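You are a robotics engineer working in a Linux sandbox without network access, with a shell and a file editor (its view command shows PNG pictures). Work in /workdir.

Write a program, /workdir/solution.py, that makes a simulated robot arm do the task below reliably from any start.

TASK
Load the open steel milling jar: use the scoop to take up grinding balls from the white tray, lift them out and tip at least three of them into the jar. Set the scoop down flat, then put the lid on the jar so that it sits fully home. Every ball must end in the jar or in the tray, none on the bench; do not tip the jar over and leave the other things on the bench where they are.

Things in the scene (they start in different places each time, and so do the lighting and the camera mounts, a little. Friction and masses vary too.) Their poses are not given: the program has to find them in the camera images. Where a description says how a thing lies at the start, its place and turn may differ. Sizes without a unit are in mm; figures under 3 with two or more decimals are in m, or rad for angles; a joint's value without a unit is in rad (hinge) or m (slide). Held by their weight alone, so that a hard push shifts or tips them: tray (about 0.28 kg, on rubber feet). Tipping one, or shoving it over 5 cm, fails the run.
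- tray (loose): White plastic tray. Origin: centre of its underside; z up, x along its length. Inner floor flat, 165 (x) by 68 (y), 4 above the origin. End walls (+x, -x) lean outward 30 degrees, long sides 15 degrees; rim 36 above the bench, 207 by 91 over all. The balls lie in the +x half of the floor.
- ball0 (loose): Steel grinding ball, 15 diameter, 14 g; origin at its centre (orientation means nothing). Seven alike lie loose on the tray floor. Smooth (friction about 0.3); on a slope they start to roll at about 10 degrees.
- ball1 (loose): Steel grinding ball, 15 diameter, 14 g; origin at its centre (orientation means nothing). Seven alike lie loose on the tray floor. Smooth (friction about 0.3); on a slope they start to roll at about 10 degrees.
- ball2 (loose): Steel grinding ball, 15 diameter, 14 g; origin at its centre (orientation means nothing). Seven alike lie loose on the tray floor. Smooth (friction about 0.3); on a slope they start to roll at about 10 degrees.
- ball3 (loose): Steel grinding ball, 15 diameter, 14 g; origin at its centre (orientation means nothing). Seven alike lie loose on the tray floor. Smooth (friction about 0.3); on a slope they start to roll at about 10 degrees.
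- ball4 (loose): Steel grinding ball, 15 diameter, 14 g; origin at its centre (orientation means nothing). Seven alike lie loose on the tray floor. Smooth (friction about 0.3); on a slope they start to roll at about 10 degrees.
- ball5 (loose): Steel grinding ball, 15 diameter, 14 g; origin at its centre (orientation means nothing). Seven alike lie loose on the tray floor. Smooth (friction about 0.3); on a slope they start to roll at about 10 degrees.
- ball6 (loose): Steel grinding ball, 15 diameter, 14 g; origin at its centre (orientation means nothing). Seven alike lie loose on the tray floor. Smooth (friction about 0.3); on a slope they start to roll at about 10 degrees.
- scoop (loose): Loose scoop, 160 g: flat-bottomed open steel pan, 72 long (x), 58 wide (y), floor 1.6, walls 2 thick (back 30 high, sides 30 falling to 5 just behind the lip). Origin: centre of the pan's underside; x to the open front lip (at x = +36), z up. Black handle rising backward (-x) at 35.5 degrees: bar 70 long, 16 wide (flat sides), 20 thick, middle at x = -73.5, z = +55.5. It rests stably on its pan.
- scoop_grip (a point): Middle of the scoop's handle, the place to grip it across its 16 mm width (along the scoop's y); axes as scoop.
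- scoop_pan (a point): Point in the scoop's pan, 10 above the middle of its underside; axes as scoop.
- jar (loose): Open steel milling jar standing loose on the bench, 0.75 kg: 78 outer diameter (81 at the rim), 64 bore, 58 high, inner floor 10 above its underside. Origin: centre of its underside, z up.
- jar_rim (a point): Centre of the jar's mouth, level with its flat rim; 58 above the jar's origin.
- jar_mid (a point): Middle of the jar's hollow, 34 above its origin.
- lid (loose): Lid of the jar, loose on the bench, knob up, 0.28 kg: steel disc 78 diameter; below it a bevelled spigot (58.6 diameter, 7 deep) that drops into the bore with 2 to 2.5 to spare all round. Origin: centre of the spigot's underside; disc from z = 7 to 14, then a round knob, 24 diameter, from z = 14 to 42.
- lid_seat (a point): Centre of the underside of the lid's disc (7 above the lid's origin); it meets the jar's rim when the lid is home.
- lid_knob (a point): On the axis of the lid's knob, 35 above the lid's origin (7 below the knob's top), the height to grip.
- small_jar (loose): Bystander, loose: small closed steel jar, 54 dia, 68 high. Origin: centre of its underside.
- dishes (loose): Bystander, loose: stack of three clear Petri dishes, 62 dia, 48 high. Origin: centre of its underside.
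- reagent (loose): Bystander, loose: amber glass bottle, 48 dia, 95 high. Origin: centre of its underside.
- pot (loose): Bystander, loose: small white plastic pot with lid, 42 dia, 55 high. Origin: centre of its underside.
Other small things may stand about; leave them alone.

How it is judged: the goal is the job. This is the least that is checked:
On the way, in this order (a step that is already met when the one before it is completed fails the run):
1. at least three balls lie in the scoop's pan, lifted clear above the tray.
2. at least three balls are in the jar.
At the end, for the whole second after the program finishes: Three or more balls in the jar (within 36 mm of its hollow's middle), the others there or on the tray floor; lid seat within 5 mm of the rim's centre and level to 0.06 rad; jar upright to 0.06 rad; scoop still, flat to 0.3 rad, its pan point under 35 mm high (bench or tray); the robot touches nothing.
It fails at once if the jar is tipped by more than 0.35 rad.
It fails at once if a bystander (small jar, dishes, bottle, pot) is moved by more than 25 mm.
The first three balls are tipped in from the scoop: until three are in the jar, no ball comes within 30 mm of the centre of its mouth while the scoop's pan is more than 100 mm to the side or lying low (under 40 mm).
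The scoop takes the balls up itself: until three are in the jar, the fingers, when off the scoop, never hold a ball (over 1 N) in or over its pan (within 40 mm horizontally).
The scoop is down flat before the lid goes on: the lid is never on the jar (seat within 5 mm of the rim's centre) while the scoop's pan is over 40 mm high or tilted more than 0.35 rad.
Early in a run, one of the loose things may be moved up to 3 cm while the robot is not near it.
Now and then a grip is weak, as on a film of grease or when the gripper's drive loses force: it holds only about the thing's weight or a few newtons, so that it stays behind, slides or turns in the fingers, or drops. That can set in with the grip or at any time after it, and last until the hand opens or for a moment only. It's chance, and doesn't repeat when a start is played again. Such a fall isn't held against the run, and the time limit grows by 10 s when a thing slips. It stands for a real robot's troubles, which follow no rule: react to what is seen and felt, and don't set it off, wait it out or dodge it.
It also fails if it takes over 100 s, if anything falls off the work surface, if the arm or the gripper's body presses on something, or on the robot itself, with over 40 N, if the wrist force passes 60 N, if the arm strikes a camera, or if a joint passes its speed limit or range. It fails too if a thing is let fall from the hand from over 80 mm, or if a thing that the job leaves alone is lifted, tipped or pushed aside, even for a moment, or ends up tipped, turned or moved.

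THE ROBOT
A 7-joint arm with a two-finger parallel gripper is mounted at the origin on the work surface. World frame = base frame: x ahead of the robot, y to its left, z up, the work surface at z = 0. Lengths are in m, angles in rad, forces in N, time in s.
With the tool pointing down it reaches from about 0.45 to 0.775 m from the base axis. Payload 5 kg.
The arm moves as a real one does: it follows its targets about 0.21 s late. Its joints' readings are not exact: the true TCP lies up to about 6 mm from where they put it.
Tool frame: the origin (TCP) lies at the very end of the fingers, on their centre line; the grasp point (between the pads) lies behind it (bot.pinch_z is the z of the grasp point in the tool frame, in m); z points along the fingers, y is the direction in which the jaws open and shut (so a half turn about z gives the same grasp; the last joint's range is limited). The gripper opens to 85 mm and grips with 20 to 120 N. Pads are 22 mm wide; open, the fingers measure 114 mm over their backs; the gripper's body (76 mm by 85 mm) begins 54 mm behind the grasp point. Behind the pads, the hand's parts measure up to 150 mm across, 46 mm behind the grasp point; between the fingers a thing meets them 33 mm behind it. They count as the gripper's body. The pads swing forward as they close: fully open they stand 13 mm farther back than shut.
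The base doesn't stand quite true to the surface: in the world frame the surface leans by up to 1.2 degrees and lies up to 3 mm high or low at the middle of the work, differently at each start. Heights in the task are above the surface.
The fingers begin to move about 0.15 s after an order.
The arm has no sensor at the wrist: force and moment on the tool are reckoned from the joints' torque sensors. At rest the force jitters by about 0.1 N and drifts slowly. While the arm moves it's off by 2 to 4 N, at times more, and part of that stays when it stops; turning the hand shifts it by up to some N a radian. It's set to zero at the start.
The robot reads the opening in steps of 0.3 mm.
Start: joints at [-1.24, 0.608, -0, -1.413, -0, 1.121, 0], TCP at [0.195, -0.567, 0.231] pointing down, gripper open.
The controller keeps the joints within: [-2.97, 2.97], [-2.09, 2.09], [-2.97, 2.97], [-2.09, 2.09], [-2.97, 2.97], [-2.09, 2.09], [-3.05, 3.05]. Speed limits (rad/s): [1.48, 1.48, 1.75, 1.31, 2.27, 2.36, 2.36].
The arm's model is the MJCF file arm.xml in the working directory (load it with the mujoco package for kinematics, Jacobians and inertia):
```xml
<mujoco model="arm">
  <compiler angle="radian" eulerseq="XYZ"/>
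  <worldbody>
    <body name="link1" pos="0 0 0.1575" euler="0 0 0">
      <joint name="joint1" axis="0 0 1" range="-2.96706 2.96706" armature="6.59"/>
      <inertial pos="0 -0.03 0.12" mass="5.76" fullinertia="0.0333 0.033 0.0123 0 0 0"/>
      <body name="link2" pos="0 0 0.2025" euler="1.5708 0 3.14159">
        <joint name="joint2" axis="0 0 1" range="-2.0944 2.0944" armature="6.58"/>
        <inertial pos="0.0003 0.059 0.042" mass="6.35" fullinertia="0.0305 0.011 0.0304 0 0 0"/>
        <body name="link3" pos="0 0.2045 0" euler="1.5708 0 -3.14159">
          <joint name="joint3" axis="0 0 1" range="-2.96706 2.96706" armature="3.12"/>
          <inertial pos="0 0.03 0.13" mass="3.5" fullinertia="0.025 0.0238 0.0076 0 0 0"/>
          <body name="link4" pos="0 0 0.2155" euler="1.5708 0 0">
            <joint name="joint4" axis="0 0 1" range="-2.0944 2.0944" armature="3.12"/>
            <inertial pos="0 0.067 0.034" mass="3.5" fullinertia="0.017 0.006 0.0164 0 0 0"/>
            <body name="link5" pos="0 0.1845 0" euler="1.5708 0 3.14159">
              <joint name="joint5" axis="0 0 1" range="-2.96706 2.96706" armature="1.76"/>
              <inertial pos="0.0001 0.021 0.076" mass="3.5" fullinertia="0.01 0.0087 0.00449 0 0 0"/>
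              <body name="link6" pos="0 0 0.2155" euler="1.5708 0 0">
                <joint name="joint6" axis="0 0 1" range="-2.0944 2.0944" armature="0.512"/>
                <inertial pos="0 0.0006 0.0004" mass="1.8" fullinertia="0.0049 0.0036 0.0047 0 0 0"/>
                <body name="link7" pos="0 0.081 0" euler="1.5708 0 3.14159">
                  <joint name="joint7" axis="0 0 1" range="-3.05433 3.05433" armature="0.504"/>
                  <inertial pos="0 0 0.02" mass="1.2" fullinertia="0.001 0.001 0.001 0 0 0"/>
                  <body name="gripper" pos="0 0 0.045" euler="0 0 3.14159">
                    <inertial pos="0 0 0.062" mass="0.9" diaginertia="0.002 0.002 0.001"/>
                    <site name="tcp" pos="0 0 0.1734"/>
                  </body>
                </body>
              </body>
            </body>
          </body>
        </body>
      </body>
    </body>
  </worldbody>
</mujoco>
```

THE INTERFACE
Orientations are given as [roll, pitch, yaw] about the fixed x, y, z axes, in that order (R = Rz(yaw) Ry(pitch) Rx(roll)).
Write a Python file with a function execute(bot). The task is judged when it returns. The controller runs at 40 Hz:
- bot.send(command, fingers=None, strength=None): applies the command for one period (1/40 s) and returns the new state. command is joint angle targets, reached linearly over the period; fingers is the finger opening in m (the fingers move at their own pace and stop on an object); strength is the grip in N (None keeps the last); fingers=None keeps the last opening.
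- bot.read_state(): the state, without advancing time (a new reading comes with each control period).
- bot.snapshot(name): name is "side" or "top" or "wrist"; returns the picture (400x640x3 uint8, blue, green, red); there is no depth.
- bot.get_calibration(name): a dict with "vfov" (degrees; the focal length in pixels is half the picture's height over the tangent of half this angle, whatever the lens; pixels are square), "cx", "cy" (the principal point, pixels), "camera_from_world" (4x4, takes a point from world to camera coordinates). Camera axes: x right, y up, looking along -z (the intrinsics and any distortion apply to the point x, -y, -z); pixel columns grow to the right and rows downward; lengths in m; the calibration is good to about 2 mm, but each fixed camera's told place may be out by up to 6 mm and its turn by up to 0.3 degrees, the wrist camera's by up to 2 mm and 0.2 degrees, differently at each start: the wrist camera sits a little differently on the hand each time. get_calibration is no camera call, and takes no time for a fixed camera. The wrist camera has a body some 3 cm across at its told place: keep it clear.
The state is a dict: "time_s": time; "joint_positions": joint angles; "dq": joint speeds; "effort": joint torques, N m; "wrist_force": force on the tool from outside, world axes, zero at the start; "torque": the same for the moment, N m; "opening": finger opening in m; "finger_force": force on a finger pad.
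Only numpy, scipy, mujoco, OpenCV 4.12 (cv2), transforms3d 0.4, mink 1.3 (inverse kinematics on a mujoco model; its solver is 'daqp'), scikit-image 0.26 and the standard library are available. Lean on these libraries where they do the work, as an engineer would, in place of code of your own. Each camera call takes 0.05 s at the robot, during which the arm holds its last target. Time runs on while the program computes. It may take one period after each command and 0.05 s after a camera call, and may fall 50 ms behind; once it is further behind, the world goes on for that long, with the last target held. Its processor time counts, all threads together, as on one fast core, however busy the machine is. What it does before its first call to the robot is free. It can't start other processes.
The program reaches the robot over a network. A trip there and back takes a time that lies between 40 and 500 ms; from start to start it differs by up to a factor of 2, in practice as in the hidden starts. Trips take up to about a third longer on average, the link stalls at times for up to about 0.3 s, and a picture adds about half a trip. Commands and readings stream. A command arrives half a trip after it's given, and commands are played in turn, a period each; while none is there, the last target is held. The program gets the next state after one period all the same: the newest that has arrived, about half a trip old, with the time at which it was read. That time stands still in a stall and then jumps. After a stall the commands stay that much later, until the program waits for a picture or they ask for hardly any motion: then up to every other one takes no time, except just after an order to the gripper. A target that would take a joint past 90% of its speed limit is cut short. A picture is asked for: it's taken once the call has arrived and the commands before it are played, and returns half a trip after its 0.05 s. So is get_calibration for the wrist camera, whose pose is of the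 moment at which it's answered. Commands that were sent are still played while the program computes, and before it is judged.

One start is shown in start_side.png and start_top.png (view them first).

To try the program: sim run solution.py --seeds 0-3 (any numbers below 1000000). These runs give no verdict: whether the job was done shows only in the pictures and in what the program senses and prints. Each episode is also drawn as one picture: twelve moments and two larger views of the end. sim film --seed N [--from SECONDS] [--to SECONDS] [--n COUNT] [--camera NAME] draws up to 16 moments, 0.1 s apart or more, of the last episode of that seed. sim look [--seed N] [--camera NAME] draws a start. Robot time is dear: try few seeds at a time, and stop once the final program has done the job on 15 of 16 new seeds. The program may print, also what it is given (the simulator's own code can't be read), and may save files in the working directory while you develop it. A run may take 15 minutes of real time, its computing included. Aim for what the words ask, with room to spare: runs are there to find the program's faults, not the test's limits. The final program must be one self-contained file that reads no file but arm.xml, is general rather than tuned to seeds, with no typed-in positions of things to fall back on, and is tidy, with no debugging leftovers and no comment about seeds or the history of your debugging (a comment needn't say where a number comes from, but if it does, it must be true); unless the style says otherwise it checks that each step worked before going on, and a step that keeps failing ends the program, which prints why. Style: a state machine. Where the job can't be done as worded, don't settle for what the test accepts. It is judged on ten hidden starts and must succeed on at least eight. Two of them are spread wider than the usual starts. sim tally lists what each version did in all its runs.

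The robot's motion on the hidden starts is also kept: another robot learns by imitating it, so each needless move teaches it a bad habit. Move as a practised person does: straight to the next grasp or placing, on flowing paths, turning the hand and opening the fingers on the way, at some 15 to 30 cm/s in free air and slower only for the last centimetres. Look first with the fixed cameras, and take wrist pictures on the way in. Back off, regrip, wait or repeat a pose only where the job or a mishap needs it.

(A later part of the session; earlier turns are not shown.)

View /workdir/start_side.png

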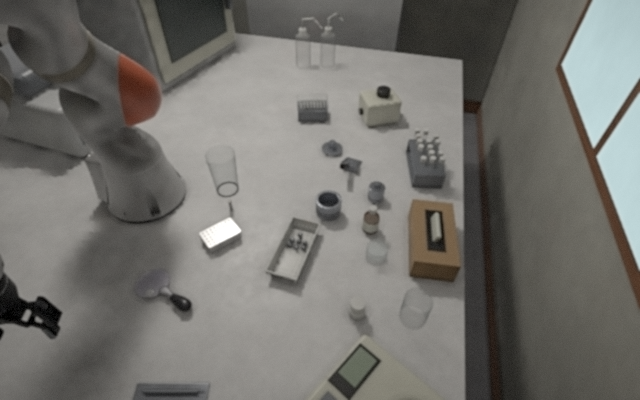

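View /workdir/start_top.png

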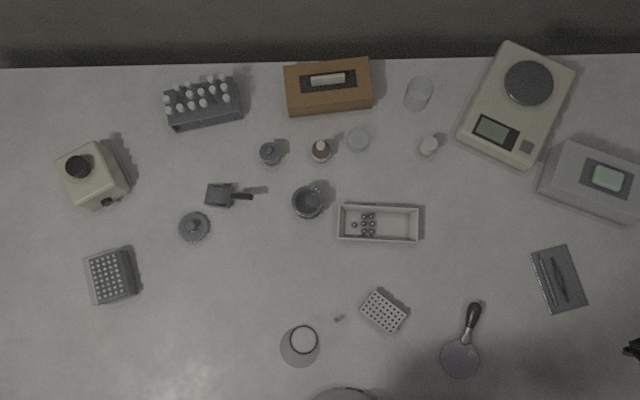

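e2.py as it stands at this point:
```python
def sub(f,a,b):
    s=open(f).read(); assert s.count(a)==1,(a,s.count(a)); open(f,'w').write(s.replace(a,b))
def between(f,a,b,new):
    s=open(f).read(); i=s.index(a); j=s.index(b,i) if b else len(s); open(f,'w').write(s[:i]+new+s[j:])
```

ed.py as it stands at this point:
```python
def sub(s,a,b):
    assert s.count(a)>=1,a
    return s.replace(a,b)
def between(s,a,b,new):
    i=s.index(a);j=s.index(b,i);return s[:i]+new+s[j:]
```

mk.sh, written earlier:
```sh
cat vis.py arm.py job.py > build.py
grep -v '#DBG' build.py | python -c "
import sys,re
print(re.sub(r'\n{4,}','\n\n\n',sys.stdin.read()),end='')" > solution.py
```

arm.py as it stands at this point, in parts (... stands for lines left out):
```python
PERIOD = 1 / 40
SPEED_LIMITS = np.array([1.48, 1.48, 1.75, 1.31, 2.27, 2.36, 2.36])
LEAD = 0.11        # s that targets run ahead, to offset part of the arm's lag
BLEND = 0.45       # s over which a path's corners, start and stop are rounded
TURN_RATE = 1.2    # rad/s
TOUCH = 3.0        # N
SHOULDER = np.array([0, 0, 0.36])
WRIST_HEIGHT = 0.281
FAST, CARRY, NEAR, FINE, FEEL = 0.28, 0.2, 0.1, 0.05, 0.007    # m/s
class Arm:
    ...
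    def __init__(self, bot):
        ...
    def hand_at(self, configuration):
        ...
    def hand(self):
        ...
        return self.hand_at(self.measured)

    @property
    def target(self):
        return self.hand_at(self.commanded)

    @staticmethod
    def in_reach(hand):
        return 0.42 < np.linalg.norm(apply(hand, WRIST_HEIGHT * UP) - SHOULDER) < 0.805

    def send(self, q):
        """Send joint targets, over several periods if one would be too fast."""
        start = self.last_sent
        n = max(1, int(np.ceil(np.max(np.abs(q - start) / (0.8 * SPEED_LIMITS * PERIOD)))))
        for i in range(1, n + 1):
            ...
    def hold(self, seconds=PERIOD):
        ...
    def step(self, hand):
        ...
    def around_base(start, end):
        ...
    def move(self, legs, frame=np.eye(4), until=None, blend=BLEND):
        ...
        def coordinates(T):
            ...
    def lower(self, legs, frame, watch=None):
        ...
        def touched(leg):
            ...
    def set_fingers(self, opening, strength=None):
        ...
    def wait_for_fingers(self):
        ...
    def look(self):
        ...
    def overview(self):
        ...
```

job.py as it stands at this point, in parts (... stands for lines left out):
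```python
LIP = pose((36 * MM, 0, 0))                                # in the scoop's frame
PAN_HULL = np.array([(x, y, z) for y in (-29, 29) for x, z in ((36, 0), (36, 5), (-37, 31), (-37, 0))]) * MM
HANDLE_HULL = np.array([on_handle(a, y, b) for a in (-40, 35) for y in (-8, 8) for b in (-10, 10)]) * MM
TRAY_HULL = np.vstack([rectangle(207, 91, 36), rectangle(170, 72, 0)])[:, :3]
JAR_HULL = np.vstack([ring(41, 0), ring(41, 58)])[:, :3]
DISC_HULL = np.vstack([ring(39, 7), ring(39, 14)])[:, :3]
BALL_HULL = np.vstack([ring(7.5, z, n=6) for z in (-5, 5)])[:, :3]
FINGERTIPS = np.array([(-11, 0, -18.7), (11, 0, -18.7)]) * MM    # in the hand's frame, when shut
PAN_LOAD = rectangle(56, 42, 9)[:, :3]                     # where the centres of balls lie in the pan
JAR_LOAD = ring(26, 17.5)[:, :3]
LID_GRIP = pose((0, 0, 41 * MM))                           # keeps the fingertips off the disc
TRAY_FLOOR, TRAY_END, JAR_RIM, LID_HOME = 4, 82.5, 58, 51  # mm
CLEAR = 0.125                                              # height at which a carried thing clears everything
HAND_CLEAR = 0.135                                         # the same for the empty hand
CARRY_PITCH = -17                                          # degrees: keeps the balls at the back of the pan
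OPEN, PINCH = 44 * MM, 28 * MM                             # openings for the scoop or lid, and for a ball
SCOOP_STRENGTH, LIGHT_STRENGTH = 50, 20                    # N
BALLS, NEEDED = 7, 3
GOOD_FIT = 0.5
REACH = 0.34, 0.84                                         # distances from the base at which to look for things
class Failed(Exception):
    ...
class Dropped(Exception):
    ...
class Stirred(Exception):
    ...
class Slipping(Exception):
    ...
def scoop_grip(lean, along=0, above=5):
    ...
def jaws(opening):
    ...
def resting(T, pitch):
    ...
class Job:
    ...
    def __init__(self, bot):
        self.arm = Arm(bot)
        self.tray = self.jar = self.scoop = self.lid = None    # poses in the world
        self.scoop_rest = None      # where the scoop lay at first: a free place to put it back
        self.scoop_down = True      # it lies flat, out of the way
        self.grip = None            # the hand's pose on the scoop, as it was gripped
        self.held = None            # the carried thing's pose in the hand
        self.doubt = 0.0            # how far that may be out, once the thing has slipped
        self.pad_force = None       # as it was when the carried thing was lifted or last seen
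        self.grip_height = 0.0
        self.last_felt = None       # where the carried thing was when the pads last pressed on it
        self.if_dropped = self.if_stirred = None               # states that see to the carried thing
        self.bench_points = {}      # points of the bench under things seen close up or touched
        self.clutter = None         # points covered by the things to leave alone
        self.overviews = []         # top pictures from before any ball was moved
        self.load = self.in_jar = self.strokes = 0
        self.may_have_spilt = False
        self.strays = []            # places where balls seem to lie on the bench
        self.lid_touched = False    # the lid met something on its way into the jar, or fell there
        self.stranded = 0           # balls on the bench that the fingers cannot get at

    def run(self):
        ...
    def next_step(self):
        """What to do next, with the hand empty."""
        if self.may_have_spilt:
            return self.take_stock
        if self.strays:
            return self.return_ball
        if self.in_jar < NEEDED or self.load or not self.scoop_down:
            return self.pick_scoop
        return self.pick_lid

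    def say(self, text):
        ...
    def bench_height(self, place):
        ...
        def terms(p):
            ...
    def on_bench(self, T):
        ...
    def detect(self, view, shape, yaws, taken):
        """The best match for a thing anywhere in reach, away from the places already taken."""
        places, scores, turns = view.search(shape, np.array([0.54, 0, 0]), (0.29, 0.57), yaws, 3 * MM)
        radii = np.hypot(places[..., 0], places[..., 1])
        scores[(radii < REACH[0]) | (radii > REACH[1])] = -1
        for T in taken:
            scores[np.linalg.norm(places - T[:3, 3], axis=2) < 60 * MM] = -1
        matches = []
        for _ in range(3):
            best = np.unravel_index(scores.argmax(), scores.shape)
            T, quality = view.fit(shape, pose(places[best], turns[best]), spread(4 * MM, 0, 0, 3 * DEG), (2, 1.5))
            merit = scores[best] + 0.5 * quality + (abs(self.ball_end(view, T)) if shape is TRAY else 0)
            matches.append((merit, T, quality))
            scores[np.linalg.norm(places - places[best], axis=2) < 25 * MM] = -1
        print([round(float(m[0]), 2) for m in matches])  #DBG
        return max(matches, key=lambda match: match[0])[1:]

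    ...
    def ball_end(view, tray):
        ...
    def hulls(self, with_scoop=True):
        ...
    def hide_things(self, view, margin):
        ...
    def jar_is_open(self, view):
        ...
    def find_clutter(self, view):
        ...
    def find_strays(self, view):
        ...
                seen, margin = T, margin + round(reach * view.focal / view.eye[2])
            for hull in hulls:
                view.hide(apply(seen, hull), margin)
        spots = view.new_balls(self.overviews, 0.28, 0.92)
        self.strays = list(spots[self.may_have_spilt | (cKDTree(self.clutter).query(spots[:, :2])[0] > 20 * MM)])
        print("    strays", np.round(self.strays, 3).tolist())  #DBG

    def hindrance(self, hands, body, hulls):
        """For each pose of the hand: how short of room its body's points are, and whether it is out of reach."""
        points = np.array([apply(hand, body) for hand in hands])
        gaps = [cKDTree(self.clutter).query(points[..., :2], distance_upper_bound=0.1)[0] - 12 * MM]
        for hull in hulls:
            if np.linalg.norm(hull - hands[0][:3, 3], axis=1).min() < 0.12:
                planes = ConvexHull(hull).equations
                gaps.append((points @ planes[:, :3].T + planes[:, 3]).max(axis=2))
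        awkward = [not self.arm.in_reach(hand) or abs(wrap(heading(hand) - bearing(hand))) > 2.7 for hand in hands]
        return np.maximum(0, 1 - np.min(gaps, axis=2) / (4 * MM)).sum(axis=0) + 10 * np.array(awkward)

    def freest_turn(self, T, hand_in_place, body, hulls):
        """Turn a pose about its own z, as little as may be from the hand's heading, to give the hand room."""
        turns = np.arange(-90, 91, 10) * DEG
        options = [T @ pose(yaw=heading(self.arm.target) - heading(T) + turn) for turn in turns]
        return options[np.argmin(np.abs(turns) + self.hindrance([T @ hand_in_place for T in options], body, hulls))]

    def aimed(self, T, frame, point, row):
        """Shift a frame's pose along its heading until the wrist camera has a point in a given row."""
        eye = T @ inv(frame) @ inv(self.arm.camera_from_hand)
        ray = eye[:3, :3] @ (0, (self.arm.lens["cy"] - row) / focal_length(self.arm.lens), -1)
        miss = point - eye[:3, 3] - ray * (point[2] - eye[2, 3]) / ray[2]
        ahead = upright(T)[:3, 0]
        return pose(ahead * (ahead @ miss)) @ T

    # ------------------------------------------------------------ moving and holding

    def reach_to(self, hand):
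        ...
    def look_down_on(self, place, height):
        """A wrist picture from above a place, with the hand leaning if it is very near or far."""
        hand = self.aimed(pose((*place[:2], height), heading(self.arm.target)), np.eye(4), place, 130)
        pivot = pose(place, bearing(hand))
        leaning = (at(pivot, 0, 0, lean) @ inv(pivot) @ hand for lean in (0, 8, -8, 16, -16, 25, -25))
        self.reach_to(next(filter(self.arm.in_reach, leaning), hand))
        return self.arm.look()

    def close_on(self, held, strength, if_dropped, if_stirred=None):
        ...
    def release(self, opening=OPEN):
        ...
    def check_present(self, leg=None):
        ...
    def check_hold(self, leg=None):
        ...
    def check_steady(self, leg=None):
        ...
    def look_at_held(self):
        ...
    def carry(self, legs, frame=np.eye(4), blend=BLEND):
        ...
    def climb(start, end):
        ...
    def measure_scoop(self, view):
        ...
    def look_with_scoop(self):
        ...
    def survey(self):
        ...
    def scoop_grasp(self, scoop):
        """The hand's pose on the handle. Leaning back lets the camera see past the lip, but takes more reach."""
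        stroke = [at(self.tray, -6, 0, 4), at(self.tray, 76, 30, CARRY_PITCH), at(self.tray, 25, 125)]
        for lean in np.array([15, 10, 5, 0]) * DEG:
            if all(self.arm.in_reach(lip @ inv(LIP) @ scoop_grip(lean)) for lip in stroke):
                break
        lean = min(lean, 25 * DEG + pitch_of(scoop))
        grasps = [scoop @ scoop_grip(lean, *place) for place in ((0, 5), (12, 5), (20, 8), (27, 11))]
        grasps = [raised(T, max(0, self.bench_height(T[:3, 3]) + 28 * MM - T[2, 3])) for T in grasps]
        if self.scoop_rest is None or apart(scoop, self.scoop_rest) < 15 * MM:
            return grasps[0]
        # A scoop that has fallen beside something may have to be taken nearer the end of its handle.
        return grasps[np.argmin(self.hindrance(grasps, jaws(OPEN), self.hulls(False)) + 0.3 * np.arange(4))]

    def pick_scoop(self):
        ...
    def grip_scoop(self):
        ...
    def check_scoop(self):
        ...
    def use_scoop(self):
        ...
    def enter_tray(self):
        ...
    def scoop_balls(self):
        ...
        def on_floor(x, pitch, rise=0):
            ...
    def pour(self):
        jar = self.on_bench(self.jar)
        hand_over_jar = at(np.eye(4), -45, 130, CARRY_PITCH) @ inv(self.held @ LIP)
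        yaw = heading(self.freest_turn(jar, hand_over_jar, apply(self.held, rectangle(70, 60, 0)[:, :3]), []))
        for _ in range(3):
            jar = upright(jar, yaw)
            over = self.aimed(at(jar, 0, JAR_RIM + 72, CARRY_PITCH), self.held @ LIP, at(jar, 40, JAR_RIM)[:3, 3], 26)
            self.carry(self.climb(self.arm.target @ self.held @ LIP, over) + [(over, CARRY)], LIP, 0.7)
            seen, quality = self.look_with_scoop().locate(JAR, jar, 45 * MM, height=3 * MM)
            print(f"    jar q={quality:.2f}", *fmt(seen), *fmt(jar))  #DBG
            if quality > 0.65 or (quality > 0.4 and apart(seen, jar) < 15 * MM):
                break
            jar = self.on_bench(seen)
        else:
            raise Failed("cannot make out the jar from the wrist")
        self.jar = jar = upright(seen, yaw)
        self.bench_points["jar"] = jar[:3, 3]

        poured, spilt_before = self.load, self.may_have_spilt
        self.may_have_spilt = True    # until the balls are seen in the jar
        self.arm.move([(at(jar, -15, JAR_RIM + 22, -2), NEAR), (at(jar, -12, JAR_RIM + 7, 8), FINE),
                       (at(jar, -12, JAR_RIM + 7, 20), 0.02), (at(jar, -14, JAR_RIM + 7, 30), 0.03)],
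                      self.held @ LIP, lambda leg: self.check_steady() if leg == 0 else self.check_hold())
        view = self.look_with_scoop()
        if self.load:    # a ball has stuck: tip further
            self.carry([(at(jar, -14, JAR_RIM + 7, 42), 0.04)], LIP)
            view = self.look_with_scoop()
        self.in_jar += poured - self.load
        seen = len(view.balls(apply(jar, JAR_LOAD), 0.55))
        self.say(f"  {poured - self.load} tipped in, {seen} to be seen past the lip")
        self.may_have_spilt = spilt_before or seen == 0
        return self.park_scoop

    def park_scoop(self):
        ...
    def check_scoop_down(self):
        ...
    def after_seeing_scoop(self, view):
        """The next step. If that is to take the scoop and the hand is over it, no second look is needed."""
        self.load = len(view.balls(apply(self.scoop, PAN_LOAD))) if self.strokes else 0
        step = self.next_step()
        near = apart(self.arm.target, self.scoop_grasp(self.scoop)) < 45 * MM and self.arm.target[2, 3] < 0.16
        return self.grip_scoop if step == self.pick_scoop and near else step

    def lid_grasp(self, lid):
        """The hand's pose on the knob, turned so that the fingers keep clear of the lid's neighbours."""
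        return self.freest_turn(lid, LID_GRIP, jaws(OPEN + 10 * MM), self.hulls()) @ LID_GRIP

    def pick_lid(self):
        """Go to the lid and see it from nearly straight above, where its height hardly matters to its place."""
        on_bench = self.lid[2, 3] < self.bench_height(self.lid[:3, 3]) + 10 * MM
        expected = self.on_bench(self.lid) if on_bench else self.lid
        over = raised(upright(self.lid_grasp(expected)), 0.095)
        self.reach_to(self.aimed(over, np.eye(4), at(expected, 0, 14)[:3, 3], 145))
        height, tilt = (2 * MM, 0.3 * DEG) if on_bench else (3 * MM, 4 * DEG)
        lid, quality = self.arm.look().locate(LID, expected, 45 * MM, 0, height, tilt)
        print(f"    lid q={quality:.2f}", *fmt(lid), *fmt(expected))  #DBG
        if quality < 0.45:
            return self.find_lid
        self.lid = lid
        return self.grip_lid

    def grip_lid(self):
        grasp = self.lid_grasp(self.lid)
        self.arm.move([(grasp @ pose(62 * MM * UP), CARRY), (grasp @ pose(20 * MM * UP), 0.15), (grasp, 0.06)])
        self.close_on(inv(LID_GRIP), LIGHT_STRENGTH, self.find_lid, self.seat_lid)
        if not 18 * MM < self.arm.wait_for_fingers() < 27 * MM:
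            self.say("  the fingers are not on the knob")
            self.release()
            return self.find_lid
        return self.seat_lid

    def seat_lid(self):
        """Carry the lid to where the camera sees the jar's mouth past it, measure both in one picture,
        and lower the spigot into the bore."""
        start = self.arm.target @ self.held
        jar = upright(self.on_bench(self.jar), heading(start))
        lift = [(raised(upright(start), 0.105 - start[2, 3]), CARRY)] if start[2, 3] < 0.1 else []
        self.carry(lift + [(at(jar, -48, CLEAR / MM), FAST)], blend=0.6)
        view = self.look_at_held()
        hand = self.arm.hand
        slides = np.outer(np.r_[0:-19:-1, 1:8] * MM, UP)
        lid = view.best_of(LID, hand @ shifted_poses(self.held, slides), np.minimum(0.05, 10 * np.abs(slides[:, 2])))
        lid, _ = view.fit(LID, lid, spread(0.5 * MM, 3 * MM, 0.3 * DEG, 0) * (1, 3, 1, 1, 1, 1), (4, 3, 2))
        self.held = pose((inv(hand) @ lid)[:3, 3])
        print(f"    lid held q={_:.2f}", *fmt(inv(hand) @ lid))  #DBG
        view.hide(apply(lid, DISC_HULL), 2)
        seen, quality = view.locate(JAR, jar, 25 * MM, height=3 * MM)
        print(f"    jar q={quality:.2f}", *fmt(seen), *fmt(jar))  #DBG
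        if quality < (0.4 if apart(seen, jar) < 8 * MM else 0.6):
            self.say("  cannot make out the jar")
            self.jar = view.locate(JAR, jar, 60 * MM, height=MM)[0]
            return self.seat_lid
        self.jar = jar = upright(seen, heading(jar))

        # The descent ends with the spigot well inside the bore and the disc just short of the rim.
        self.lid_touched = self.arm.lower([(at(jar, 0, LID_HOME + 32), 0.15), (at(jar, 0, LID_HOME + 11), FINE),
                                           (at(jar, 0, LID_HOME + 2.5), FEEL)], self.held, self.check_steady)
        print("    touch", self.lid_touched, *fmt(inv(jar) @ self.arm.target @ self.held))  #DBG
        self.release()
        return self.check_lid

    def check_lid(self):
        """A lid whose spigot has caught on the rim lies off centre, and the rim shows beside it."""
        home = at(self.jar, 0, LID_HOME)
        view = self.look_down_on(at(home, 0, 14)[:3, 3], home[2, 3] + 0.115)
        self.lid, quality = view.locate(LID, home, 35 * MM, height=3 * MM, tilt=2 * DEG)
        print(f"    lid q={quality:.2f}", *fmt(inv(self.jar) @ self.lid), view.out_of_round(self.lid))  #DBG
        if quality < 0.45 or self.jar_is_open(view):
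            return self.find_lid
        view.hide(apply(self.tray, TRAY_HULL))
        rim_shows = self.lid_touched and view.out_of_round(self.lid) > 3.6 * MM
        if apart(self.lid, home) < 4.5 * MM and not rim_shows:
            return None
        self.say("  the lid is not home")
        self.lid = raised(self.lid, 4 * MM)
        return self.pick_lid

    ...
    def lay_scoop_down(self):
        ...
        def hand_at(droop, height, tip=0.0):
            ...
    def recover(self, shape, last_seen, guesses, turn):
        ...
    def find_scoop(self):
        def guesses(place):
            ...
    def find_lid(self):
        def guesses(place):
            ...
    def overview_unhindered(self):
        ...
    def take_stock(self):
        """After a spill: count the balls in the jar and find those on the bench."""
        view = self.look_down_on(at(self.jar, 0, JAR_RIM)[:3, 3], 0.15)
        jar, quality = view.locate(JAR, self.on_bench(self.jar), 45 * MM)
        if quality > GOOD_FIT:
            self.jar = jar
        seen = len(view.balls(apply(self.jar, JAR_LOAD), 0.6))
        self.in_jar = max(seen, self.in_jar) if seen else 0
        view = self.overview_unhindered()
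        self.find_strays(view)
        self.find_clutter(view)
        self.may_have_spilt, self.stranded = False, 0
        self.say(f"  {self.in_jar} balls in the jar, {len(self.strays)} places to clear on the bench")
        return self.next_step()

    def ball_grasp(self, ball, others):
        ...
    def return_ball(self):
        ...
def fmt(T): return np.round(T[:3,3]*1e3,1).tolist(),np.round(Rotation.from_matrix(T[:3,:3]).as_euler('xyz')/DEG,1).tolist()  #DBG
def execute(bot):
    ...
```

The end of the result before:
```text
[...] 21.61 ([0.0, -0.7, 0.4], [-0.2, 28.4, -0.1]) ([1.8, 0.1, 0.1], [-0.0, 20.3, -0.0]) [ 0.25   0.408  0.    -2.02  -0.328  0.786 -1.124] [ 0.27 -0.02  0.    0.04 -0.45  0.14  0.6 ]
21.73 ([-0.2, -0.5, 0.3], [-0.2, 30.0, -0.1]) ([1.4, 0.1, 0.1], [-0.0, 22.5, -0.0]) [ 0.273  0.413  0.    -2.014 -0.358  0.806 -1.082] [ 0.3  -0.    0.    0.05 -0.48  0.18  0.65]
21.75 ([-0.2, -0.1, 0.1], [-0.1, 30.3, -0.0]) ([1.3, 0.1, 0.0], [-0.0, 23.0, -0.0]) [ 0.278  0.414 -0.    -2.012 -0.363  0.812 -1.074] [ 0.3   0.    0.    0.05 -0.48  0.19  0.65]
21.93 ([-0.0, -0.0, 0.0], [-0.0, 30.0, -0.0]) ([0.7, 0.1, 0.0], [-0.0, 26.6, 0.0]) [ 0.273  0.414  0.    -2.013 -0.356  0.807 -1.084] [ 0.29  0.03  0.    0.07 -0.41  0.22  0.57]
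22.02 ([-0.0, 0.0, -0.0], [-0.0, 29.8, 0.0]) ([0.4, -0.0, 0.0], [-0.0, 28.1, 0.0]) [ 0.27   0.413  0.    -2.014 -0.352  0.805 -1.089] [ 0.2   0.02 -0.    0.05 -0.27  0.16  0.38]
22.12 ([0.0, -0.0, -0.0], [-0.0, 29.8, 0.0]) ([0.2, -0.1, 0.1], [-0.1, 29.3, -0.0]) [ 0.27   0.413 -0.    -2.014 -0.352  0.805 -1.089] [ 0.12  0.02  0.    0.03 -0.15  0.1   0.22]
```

```bash
cd /workdir && cat t_top2.py; cat show.py; ls looks | head -5; ls looks | wc -l; sim film --seed 203 --from 19.4 --to 21.6 --n 12 --camera wrist
```

```text
from show import *
import io,contextlib,types
d=load(28);cal=pickle.load(open('data/p0_0.pkl','rb'))['top'][1]
cfg=mink.Configuration(mujoco.MjModel.from_xml_path('arm.xml'));cfg.update(d['pics'][0][2]['joint_positions'])
out=[];rows=[]
for s in range(60):
    im=cv2.imread(f'looks/top_{s}.png');v=View(im,cal)
    j=[*cfg.data.xpos[1:],cfg.get_transform_frame_to_world('tcp','site').translation()];g=ring(105,0,n=12)[:,:3]
    for a,b in zip(j,j[1:]): v.hide(np.vstack([a+g,b+g]))
    J=Job.__new__(Job);J.arm=types.SimpleNamespace(overview=lambda:v,state={'time_s':0});J.strays=[]
    f=io.StringIO()
    with contextlib.redirect_stdout(f): J.survey()
    L=f.getvalue().splitlines();m=[sorted(eval(l))[::-1] for l in L if l.startswith('[')];q=[float(l.split()[1]) for l in L if l.startswith('   ')]
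    rows.append([x[0]-x[1] for x in m]+q)
    big=cv2.resize(im,None,fx=2,fy=2)
    for S,T in((TRAY,J.tray),(JAR,J.jar),(SCOOP,J.scoop),(LID,J.lid)):
        for p in v.project(apply(T,S.outline(apply(inv(T),v.eye))[:,:3])): cv2.circle(big,tuple(np.round(p*2+.5).astype(int)),2,(0,0,255),-1)
    cv2.circle(big,tuple((v.project(apply(J.tray,(.095,0,.036)))*2).astype(int)),8,(255,0,0),-1)
    out.append(cv2.resize(big[220:680,240:1040],None,fx=.4,fy=.4,interpolation=cv2.INTER_AREA))
R=np.array(rows);print(np.sort(R,0)[:4].round(2),R.argmin(0))
cv2.imwrite('m.png',np.vstack([np.hstack(out[i*6:i*6+6]) for i in range(10)]))
import pickle,sys,cv2,numpy as np
src=open('build.py').read();import types;mod=types.ModuleType('sol');sys.modules['sol']=mod;exec(src,mod.__dict__);globals().update({k:v for k,v in mod.__dict__.items() if not k.startswith('__')})
NEAR_SCOOP=SCOOP
def load(n): return pickle.load(open(f'data/r{n}.pkl','rb'))
def drawn(d,i,k=2,marks=True):
    n,im,st,_=d['pics'][i];big=cv2.resize(cv2.convertScaleAbs(im,alpha=1.3),None,fx=k,fy=k,interpolation=cv2.INTER_CUBIC)
    for idx,name,start,T,q,fw,clear in d['notes']:
        if idx==i and name and marks:
            v=View(im,d['cal'][n][0],fw);cl=np.unpackbits(clear).reshape(400,640)
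            for x in v.project(apply(T,globals()[name].outline(apply(inv(T),v.eye))[:,:3])):
                u=np.clip(np.round(x).astype(int),0,(639,399))
                if cl[u[1],u[0]]: cv2.circle(big,tuple(np.round(x*k+(k-1)/2).astype(int)),1,(0,0,255),-1)
    return big
def sheet(ims,w):
    ims=ims+[ims[0]*0]*(-len(ims)%w);return np.vstack([np.hstack(ims[i:i+w]) for i in range(0,len(ims),w)])
if __name__=='__main__':
    d=load(sys.argv[1]);ims=[]
    for i,p in enumerate(d['pics']):
        if len(sys.argv)>2 and str(i) not in sys.argv[2:]: continue
        b=drawn(d,i)
        b=cv2.resize(b[0:640,360:960],(480,512),interpolation=cv2.INTER_AREA) if p[0]=='wrist' else cv2.resize(b[100:700,250:1050],(480,512),interpolation=cv2.INTER_AREA)
        cv2.putText(b,f"{i} t={p[2]['time_s']:.1f}",(5,20),0,.6,(0,255,255),2);ims.append(b)
    cv2.imwrite('m.png',sheet(ims,4))
NEAR_SCOOP=SCOOP
top_0.png
top_1.png
top_10.png
top_11.png
top_12.png
60
picture: /workdir/pics/part_10_203.png
```

View /workdir/pics/part_10_203.png

```bash
cd /workdir && cat > t_lay.py <<'E'
from show import *
import io,contextlib,types
d=load(28);cal=pickle.load(open('data/p0_0.pkl','rb'))['top'][1]
cfg=mink.Configuration(mujoco.MjModel.from_xml_path('arm.xml'));cfg.update(d['pics'][0][2]['joint_positions'])
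out=[]
for s in range(60):
    im=cv2.imread(f'looks/top_{s}.png');v=View(im,cal)
    j=[*cfg.data.xpos[1:],cfg.get_transform_frame_to_world('tcp','site').translation()];g=ring(105,0,n=12)[:,:3]
    for a,b in zip(j,j[1:]): v.hide(np.vstack([a+g,b+g]))
    J=Job.__new__(Job);J.arm=types.SimpleNamespace(overview=lambda:v,state={'time_s':0});J.strays=[]
    with contextlib.redirect_stdout(io.StringIO()): J.survey()
    out.append((J.tray,J.jar,J.scoop,J.lid,J.clutter))
pickle.dump(out,open('layouts.pkl','wb'))
np.set_printoptions(precision=3,suppress=True,linewidth=200)
for i,n in enumerate(('tray','jar','scoop','lid')):
    r=np.sort([np.hypot(*o[i][:2,3]) for o in out]);b=np.sort([bearing(o[i])/DEG for o in out]);h=np.sort([wrap(heading(o[i])-bearing(o[i]))/DEG for o in out])
    print(n,'r',r[[0,1,2,5,30,-6,-3,-2,-1]],'bearing',b[[0,1,30,-2,-1]].round(),'head-bearing',h[[0,1,5,30,-6,-2,-1]].round())
E
python t_lay.py
```

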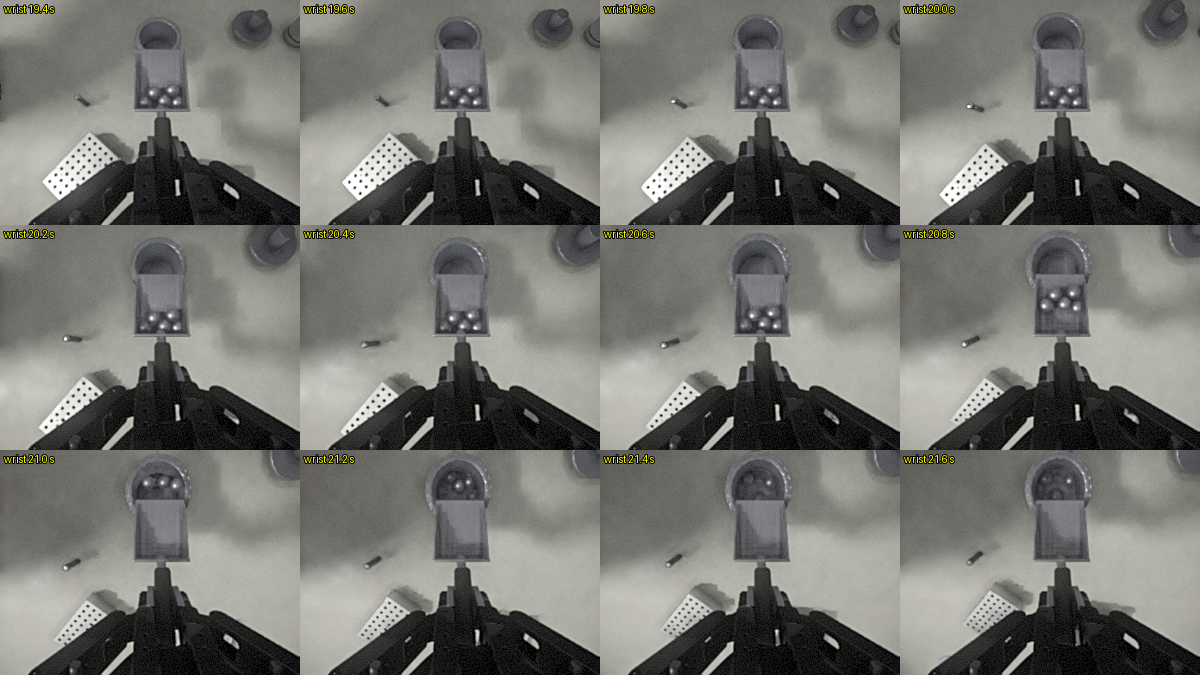

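```text
tray r [0.464 0.47  0.474 0.487 0.574 0.678 0.687 0.691 0.697] bearing [-31. -31. -21.  -5.  -5.] head-bearing [ 80.  89.  91. 108. 123. 130. 132.]
jar r [0.42  0.441 0.443 0.46  0.575 0.681 0.702 0.71  0.72 ] bearing [-6. -5.  6. 16. 16.] head-bearing [-16. -16. -13.  -6.   4.   5.   6.]
scoop r [0.538 0.54  0.55  0.558 0.654 0.704 0.715 0.715 0.724] bearing [22. 22. 27. 35. 35.] head-bearing [43. 45. 48. 61. 76. 80. 84.]
lid r [0.448 0.483 0.489 0.524 0.613 0.709 0.723 0.732 0.734] bearing [15. 16. 29. 46. 47.] head-bearing [-47. -46. -42. -29. -17. -16. -15.]
```

```bash
cd /workdir && cat > dry.py <<'E'
"""Kinematic dry run with oracle vision: IK residual per state."""
from show import *
import io,contextlib
from multiprocessing import Pool
d0=load(35);LAY=pickle.load(open('layouts.pkl','rb'))
class Bot:
    pinch_z=None
    def __init__(s): s.q=np.array(d0['cal']['wrist'][1]['joint_positions']);s.t=0;s.op=.085;s.ff=0;s.width=.016
    def get_calibration(s,n): return d0['cal'][n][0]
    def read_state(s): return dict(time_s=s.t,joint_positions=s.q,opening=s.op,finger_force=s.ff,wrist_force=np.zeros(3))
    def send(s,q,f=None,st=None):
        s.q=np.array(q);s.t+=.025
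        if f is not None: s.op,s.ff=(s.width,st) if f==0 else (f,0)
        return s.read_state()
Bot.pinch_z=-0.0187
def layout(i,k):
    r=np.random.default_rng(i);L=LAY[i%60];out=[]
    for n,T in enumerate(L[:4]):
        A=np.array([(np.hypot(*l[n][:2,3]),bearing(l[n]),heading(l[n])-bearing(l[n])) for l in LAY]);m=np.median(A,0)
        rr,b,h=m+k*(A[i%60]-m)
        p=np.array([rr*np.cos(b),rr*np.sin(b),0])
        if i>=60: p[:2]+=r.normal(0,.012,2)
        p*=np.clip(np.hypot(*p[:2]),.38,.785)/np.hypot(*p[:2])
        out.append(pose(p,b+h))
    return out+[L[4]]
def run(a):
    i,k,two=a;tray,jar,scoop,lid,cl=layout(i,k);bot=Bot();J=Job(bot);res={};cur=['']
    truth={id(TRAY):tray,id(JAR):jar,id(SCOOP):scoop,id(LID):lid};rows={}
    class V:
        def __init__(s): s.v=View(np.zeros((400,640,3),'u1'),J.arm.lens,J.arm.camera_from_hand@inv(J.arm.hand))
        def locate(s,sh,g,*a,**k):
            T=at(jar,0,51) if cur[0]=='check lid' else truth[id(sh)]
            if sh in(JAR,LID) if False else (sh is JAR or sh is LID): rows[cur[0]]=s.v.project(apply(T,ring(40,58 if sh is JAR else 14)[:,:3]))[:,1].min()
            return T.copy(),.9
        def hide(s,*a): pass
        def balls(s,*a,**k): return [0]*3
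        def best_of(s,sh,P,c=0): return P[0]
        def fit(s,sh,T,*a): return T,.9
        def out_of_round(s,*a): return 0
    J.arm.look=J.arm.overview=V;J.find_strays=lambda v:None;J.jar_is_open=lambda v:False
    J.tray,J.jar,J.scoop,J.lid,J.clutter=tray,jar,scoop,lid,cl
    if hasattr(J,'check_bench'): pass
    def survey(): return J.pick_scoop
    J.survey=survey
    def ms(v):
        J.load={'scoop balls':5 if J.strokes>two else 0,'pour':J.load if pitch_of(J.arm.hand@J.held)<0 else 0}.get(cur[0],J.load);return True
    J.measure_scoop=ms
    def say(t):
        if not t.startswith(' '): cur[0]=t;bot.width=.024 if 'lid' in t else .016
    J.say=say
    step=J.arm.step;turn=[0];last=[None]
    def mystep(h):
        step(h);E=inv(h)@J.arm.target;e=np.linalg.norm(E[:3,3])+.12*Rotation.from_matrix(E[:3,:3]).magnitude()
        res[cur[0]]=max(res.get(cur[0],0),e*1e3)
        if last[0] is not None: turn[0]+=abs(wrap(heading(h)-last[0]))
        last[0]=heading(h)
    J.arm.step=mystep
    def lower(legs,frame,watch=None):
        if cur[0]=='enter tray': legs=legs[:-1]+[(raised(legs[-1][0],.015),FEEL)]
        J.arm.move(legs,frame);return cur[0]!='seat lid'
    J.arm.lower=lower
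    with contextlib.redirect_stdout(io.StringIO()):
        try: J.run()
        except Failed as e: res[str(e)]=99
    return res,bot.t,[round(float(np.hypot(*T[:2,3])),3) for T in(tray,jar,scoop,lid)],rows,turn[0]/DEG
if __name__=='__main__':
    k=float(sys.argv[1]);two=int(sys.argv[2]);n=int(sys.argv[3]) if len(sys.argv)>3 else 120
    with Pool(4) as p: R=p.map(run,[(i,k,two) for i in range(n)])
    for i,(res,t,r,rows,_) in enumerate(R):
        bad={s:round(e,1) for s,e in res.items() if e>1.5}
        if bad: print(i,r,bad)
    print('time',np.percentile([r[1] for r in R],[0,50,100]).round(1),'turn',np.percentile([r[4] for r in R],[0,50,90,100]).round())
    for s in R[0][3]: print(s,'top row',np.percentile([r[3].get(s,np.nan) for r in R],[0,50,100]).round())
E
python - <<'E'
import pickle
d=pickle.load(open('/workdir/data/r35.pkl','rb'));print(d['cal']['wrist'][0])
E
grep -n pinch_z probe0.py | head -3; time python dry.py 1 0; python dry.py 1.3 0
```

```text
{'vfov': 67.27374667106565, 'cx': 321.3212115052559, 'cy': 197.50555401967057, 'camera_from_world': array([[-9.45836134e-01, -3.24644067e-01,  4.86879403e-04,
         1.13452417e-02],
       [ 3.08964652e-01, -9.00613282e-01, -3.05673944e-01,
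        -5.32439265e-01],
       [ 9.96737223e-02, -2.88967033e-01,  9.52136126e-01,
        -5.63886787e-01],
       [ 0.00000000e+00,  0.00000000e+00,  0.00000000e+00,
         1.00000000e+00]])}
3:    print([a for a in dir(bot) if not a.startswith('__')], bot.pinch_z)
81 [0.599, 0.411, 0.7, 0.608] {'pour': np.float64(7.4), 'seat lid': np.float64(7.9)}
time [28.3 30.3 32.1] turn [149. 184. 220. 256.]
pour top row [26. 26. 26.]
pick lid top row [93. 93. 93.]
seat lid top row [88. 89. 89.]
check lid top row [71. 71. 71.]
1 [0.541, 0.701, 0.54, 0.666] {'pick scoop': np.float64(19.5)}
3 [0.598, 0.598, 0.546, 0.734] {'pick scoop': np.float64(10.9)}
4 [0.709, 0.415, 0.52, 0.653] {'pour': np.float64(2.2), 'seat lid': np.float64(5.1)}
6 [0.46, 0.428, 0.699, 0.399] {'pick lid': np.float64(41.3), 'grip lid': np.float64(18.6), 'seat lid': np.float64(3.9)}
11 [0.624, 0.427, 0.528, 0.681] {'pick scoop': np.float64(4.5)}
21 [0.602, 0.38, 0.696, 0.579] {'pour': np.float64(32.6), 'seat lid': np.float64(35.0)}
35 [0.644, 0.497, 0.507, 0.569] {'pick scoop': np.float64(37.3), 'grip scoop': np.float64(11.9), 'park scoop': np.float64(8.6), 'pick lid': np.float64(5.2)}
36 [0.638, 0.402, 0.55, 0.587] {'pour': np.float64(8.4), 'seat lid': np.float64(15.8)}
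41 [0.55, 0.702, 0.546, 0.724] {'pick scoop': np.float64(8.0)}
42 [0.661, 0.404, 0.721, 0.599] {'pour': np.float64(5.8), 'seat lid': np.float64(13.9)}
44 [0.6, 0.421, 0.686, 0.67] {'seat lid': np.float64(6.0)}
48 [0.471, 0.753, 0.542, 0.54] {'pick scoop': np.float64(13.6)}
61 [0.542, 0.71, 0.528, 0.67] {'pick scoop': np.float64(34.1), 'grip scoop': np.float64(6.7), 'park scoop': np.float64(2.3), 'pick lid': np.float64(6.5)}
64 [0.704, 0.398, 0.541, 0.642] {'pour': np.float64(12.1), 'seat lid': np.float64(19.4)}
66 [0.469, 0.423, 0.676, 0.412] {'pick lid': np.float64(30.8), 'grip lid': np.float64(7.5), 'seat lid': np.float64(2.2)}
81 [0.605, 0.38, 0.71, 0.6] {'pour': np.float64(33.6), 'seat lid': np.float64(34.9)}
95 [0.643, 0.522, 0.511, 0.58] {'pick scoop': np.float64(38.4), 'grip scoop': np.float64(12.3), 'park scoop': np.float64(8.8), 'pick lid': np.float64(5.6)}
96 [0.625, 0.396, 0.557, 0.581] {'pour': np.float64(13.8), 'seat lid': np.float64(21.5)}
99 [0.477, 0.63, 0.531, 0.727] {'pick scoop': np.float64(9.0)}
101 [0.55, 0.712, 0.545, 0.748] {'pick scoop': np.float64(10.0)}
102 [0.664, 0.417, 0.718, 0.607] {'seat lid': np.float64(3.2)}
104 [0.604, 0.414, 0.687, 0.688] {'seat lid': np.float64(12.3)}
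108 [0.501, 0.773, 0.556, 0.517] {'pick scoop': np.float64(2.8)}
time [28.4 30.9 33. ] turn [147. 195. 244. 313.]
pour top row [26. 26. 26.]
pick lid top row [ 93.  93. 119.]
seat lid top row [87. 89. 92.]
check lid top row [71. 71. 71.]

real	0m30.046s
user	1m45.700s
sys	0m1.623s
```

```bash
cd /workdir && cp job.py job_v2.py && cp arm.py arm_v2.py && cat > ed.py <<'E'
from e2 import *
sub('arm.py','''    def in_reach(hand):
        return 0.42 < np.linalg.norm(apply(hand, WRIST_HEIGHT * UP) - SHOULDER) < 0.805
''','''    def overreach(*hands):
        """How far, at worst, poses of the hand lie beyond what the elbow and the last joint allow."""
        wrists = np.array([apply(hand, WRIST_HEIGHT * UP) for hand in hands])
        spans = np.linalg.norm(wrists - SHOULDER, axis=1)
        twists = np.abs(wrap([heading(hand) for hand in hands] - np.arctan2(wrists[:, 1], wrists[:, 0])))
        return max(0, 0.425 - spans.min(), spans.max() - 0.805, 0.1 * (twists.max() - 2.75))
''')
between('job.py','    def hindrance(','    def aimed(','''    def hindrance(self, hands, body, hulls):
        """For each pose of the hand: how short of room its body's points are, and how far out of reach it is."""
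        points = np.array([apply(hand, body) for hand in hands])
        gaps = [cKDTree(self.clutter).query(points[..., :2], distance_upper_bound=0.1)[0] - 12 * MM]
        for hull in hulls:
            if np.linalg.norm(hull - hands[0][:3, 3], axis=1).min() < 0.12:
                planes = ConvexHull(hull).equations
                gaps.append((points @ planes[:, :3].T + planes[:, 3]).max(axis=2))
        beyond = [self.arm.overreach(hand) / MM for hand in hands]
        return np.maximum(0, 1 - np.min(gaps, axis=2) / (4 * MM)).sum(axis=0) + beyond

    def freest_turn(self, T, path, body=None, hulls=()):
        """Turn a pose about its own z, as little as may be from the hand's heading, so that the hand can reach
        a path of poses given in that frame, and a body in the hand has room at the last of them."""
        turns = np.arange(-100, 101, 10) * DEG
        options = [T @ pose(yaw=heading(self.arm.target) - heading(T) + turn) for turn in turns]
        costs = np.abs(turns) + [self.arm.overreach(*(T @ path)) / MM for T in options]
        if body is not None:
            costs += self.hindrance([T @ path[-1] for T in options], body, hulls)
        return options[costs.argmin()]

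''')
sub('job.py','''        leaning = (at(pivot, 0, 0, lean) @ inv(pivot) @ hand for lean in (0, 8, -8, 16, -16, 25, -25))
        self.reach_to(next(filter(self.arm.in_reach, leaning), hand))
''','''        leaning = (at(pivot, 0, 0, lean) @ inv(pivot) @ hand for lean in (0, 8, -8, 16, -16, 25, -25))
        self.reach_to(min(leaning, key=self.arm.overreach))
''')
between('job.py','        stroke = [at(self.tray, -6','        lean = min(lean, 25','''        stroke = [at(self.tray, -6, 0, 4), at(self.tray, TRAY_END, 0, 4), at(self.tray, 76, 30, CARRY_PITCH),
                  at(self.tray, 25, 125)]
        places = np.array([scoop, at(scoop, -25, 60)] + [lip @ inv(LIP) for lip in stroke])
        lean = min(np.array([15, 10, 5, 0]) * DEG, key=lambda lean: self.arm.overreach(*(places @ scoop_grip(lean))))
''')
between('job.py','        hand_over_jar = at(','        for _ in range(3):\n            jar = upright(jar, yaw)','''        tipping = [(-14, JAR_RIM + 15, -5, NEAR), (-12, JAR_RIM + 7, 5, FINE), (-12, JAR_RIM + 7, 16, 0.02),
                   (-14, JAR_RIM + 7, 26, 0.03)]
        lips = [at(np.eye(4), *step[:3]) for step in tipping[::-1] + [(-70, JAR_RIM + 72, CARRY_PITCH)]]
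        pan = apply(self.held, rectangle(70, 60, 0)[:, :3])
        yaw = heading(self.freest_turn(jar, lips @ inv(self.held @ LIP), pan))
''')
between('job.py','        self.arm.move([(at(jar, -15, JAR_RIM + 22, -2)','        view = self.look_with_scoop()\n        if self.load:','''        self.arm.move([(at(jar, *place), speed) for *place, speed in tipping], self.held @ LIP,
                      lambda leg: self.check_steady() if leg == 0 else self.check_hold())
''')
sub('job.py','JAR_RIM + 7, 42)','JAR_RIM + 7, 40)')
between('job.py','    def lid_grasp(','    def pick_lid(','''    def lid_grasp(self, lid):
        """The hand's pose on the knob: turned so that the fingers keep clear of the lid's neighbours, and
        leaning back if the lid or the jar is too near the base, or too far, for an upright hand."""
        options = []
        for lean in (0, 6, 12, 18):
            grip = at(np.eye(4), 0, KNOB_GRIP, -lean)
            path = np.array([at(grip, -15, 95), grip])
            grasp = self.freest_turn(lid, path, jaws(OPEN + 10 * MM), self.hulls()) @ grip
            options.append((self.arm.overreach(grasp, self.seating(grip) @ at(np.eye(4), 0, LID_HOME) @ grip), grasp))
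            if not options[-1][0]:
                break
        return min(options, key=lambda option: option[0])[1]

    def seating(self, grip):
        """The jar's pose, turned to suit a hand that brings the lid in a given grip."""
        path = np.array([at(np.eye(4), x, z) @ grip for x, z in ((-50, CLEAR / MM), (0, LID_HOME))])
        return self.freest_turn(self.on_bench(self.jar), path)

''')
sub('job.py','''        over = raised(upright(self.lid_grasp(expected)), 0.095)
''','''        grasp = self.lid_grasp(expected)
        over = raised(grasp if on_bench else upright(grasp), 0.095)
''')
sub('job.py','self.close_on(inv(LID_GRIP), LIGHT','self.close_on(inv(grasp) @ self.lid @ pose(yaw=heading(grasp) - heading(self.lid)), LIGHT')
sub('job.py','''        jar = upright(self.on_bench(self.jar), heading(start))
''','''        jar = self.seating(inv(self.held))
        over = self.aimed(at(jar, 0, CLEAR / MM), self.held, at(jar, 40, JAR_RIM)[:3, 3], 89)
''')
sub('job.py','lift + [(at(jar, -48, CLEAR / MM), FAST)]','lift + [(over, FAST)]')
sub('job.py','hand @ shifted_poses(self.held, slides), np','shifted_poses(hand @ self.held, slides), np')
sub('job.py','        self.held = pose((inv(hand) @ lid)[:3, 3])\n','        self.held[:3, 3] = (inv(hand) @ lid)[:3, 3]\n')
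sub('job.py','''LID_GRIP = pose((0, 0, 41 * MM))                           # keeps the fingertips off the disc
''','''KNOB_GRIP = 41                                             # mm up the lid: keeps the fingertips off the disc
''')
sub('job.py','''        if apart(self.lid, home) < 4.5 * MM and not rim_shows:
            return None
''','''        if apart(self.lid, home) < 4.5 * MM and not rim_shows:
            self.lid_home = True
            self.find_strays(self.arm.overview())    # the arm now hides another part of the bench than before
            return self.next_step()
''')
sub('job.py','''        if self.in_jar < NEEDED or self.load or not self.scoop_down:
''','''        if self.lid_home:
            return None
        if self.in_jar < NEEDED or self.load or not self.scoop_down:
''')
sub('job.py','''        self.stranded = 0           #''','''        self.lid_home = False
        self.stranded = 0           #''')
between('job.py','        view = self.look_down_on(at(self.jar, 0, JAR_RIM)[:3, 3], 0.15)','        view = self.overview_unhindered()\n        self.find_strays','''        if not self.lid_home:
            view = self.look_down_on(at(self.jar, 0, JAR_RIM)[:3, 3], 0.15)
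            jar, quality = view.locate(JAR, self.on_bench(self.jar), 45 * MM)
            if quality > GOOD_FIT:
                self.jar = jar
            seen = len(view.balls(apply(self.jar, JAR_LOAD), 0.6))
            self.in_jar = max(seen, self.in_jar) if seen else 0
''')
E
python ed.py && bash mk.sh && grep -n "in_reach\|LID_GRIP" build.py; python dry.py 1 0; python dry.py 1.3 0;  python dry.py 1.3 1 60
```

```text
time [28.3 30.3 32.1] turn [149. 186. 220. 256.]
pour top row [26. 26. 26.]
pick lid top row [93. 93. 95.]
seat lid top row [89. 89. 89.]
check lid top row [71. 71. 71.]
1 [0.541, 0.701, 0.54, 0.666] {'pick scoop': np.float64(1.9)}
3 [0.598, 0.598, 0.546, 0.734] {'pick scoop': np.float64(10.9)}
6 [0.46, 0.428, 0.699, 0.399] {'seat lid': np.float64(25.4)}
11 [0.624, 0.427, 0.528, 0.681] {'pick scoop': np.float64(4.5)}
21 [0.602, 0.38, 0.696, 0.579] {'pour': np.float64(5.1)}
35 [0.644, 0.497, 0.507, 0.569] {'pick scoop': np.float64(6.3)}
41 [0.55, 0.702, 0.546, 0.724] {'pick scoop': np.float64(8.0)}
48 [0.471, 0.753, 0.542, 0.54] {'pick scoop': np.float64(13.6)}
81 [0.605, 0.38, 0.71, 0.6] {'pour': np.float64(5.4)}
95 [0.643, 0.522, 0.511, 0.58] {'pick scoop': np.float64(6.0)}
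99 [0.477, 0.63, 0.531, 0.727] {'pick scoop': np.float64(9.0)}
101 [0.55, 0.712, 0.545, 0.748] {'pick scoop': np.float64(10.0)}
108 [0.501, 0.773, 0.556, 0.517] {'pick scoop': np.float64(2.8)}
time [28.4 30.8 34.6] turn [147. 196. 274. 599.]
pour top row [26. 26. 26.]
pick lid top row [93. 93. 97.]
seat lid top row [89. 89. 89.]
check lid top row [71. 71. 71.]
1 [0.541, 0.701, 0.54, 0.666] {'pick scoop': np.float64(1.9)}
3 [0.598, 0.598, 0.546, 0.734] {'pick scoop': np.float64(10.9)}
6 [0.46, 0.428, 0.699, 0.399] {'seat lid': np.float64(25.4)}
11 [0.624, 0.427, 0.528, 0.681] {'pick scoop': np.float64(4.5)}
21 [0.602, 0.38, 0.696, 0.579] {'pour': np.float64(5.1)}
35 [0.644, 0.497, 0.507, 0.569] {'pick scoop': np.float64(6.3)}
41 [0.55, 0.702, 0.546, 0.724] {'pick scoop': np.float64(8.0)}
48 [0.471, 0.753, 0.542, 0.54] {'pick scoop': np.float64(13.6)}
time [35.3 37.7 41.6] turn [147. 196. 277. 599.]
pour top row [26. 26. 26.]
pick lid top row [93. 93. 97.]
seat lid top row [89. 89. 89.]
check lid top row [71. 71. 71.]
```

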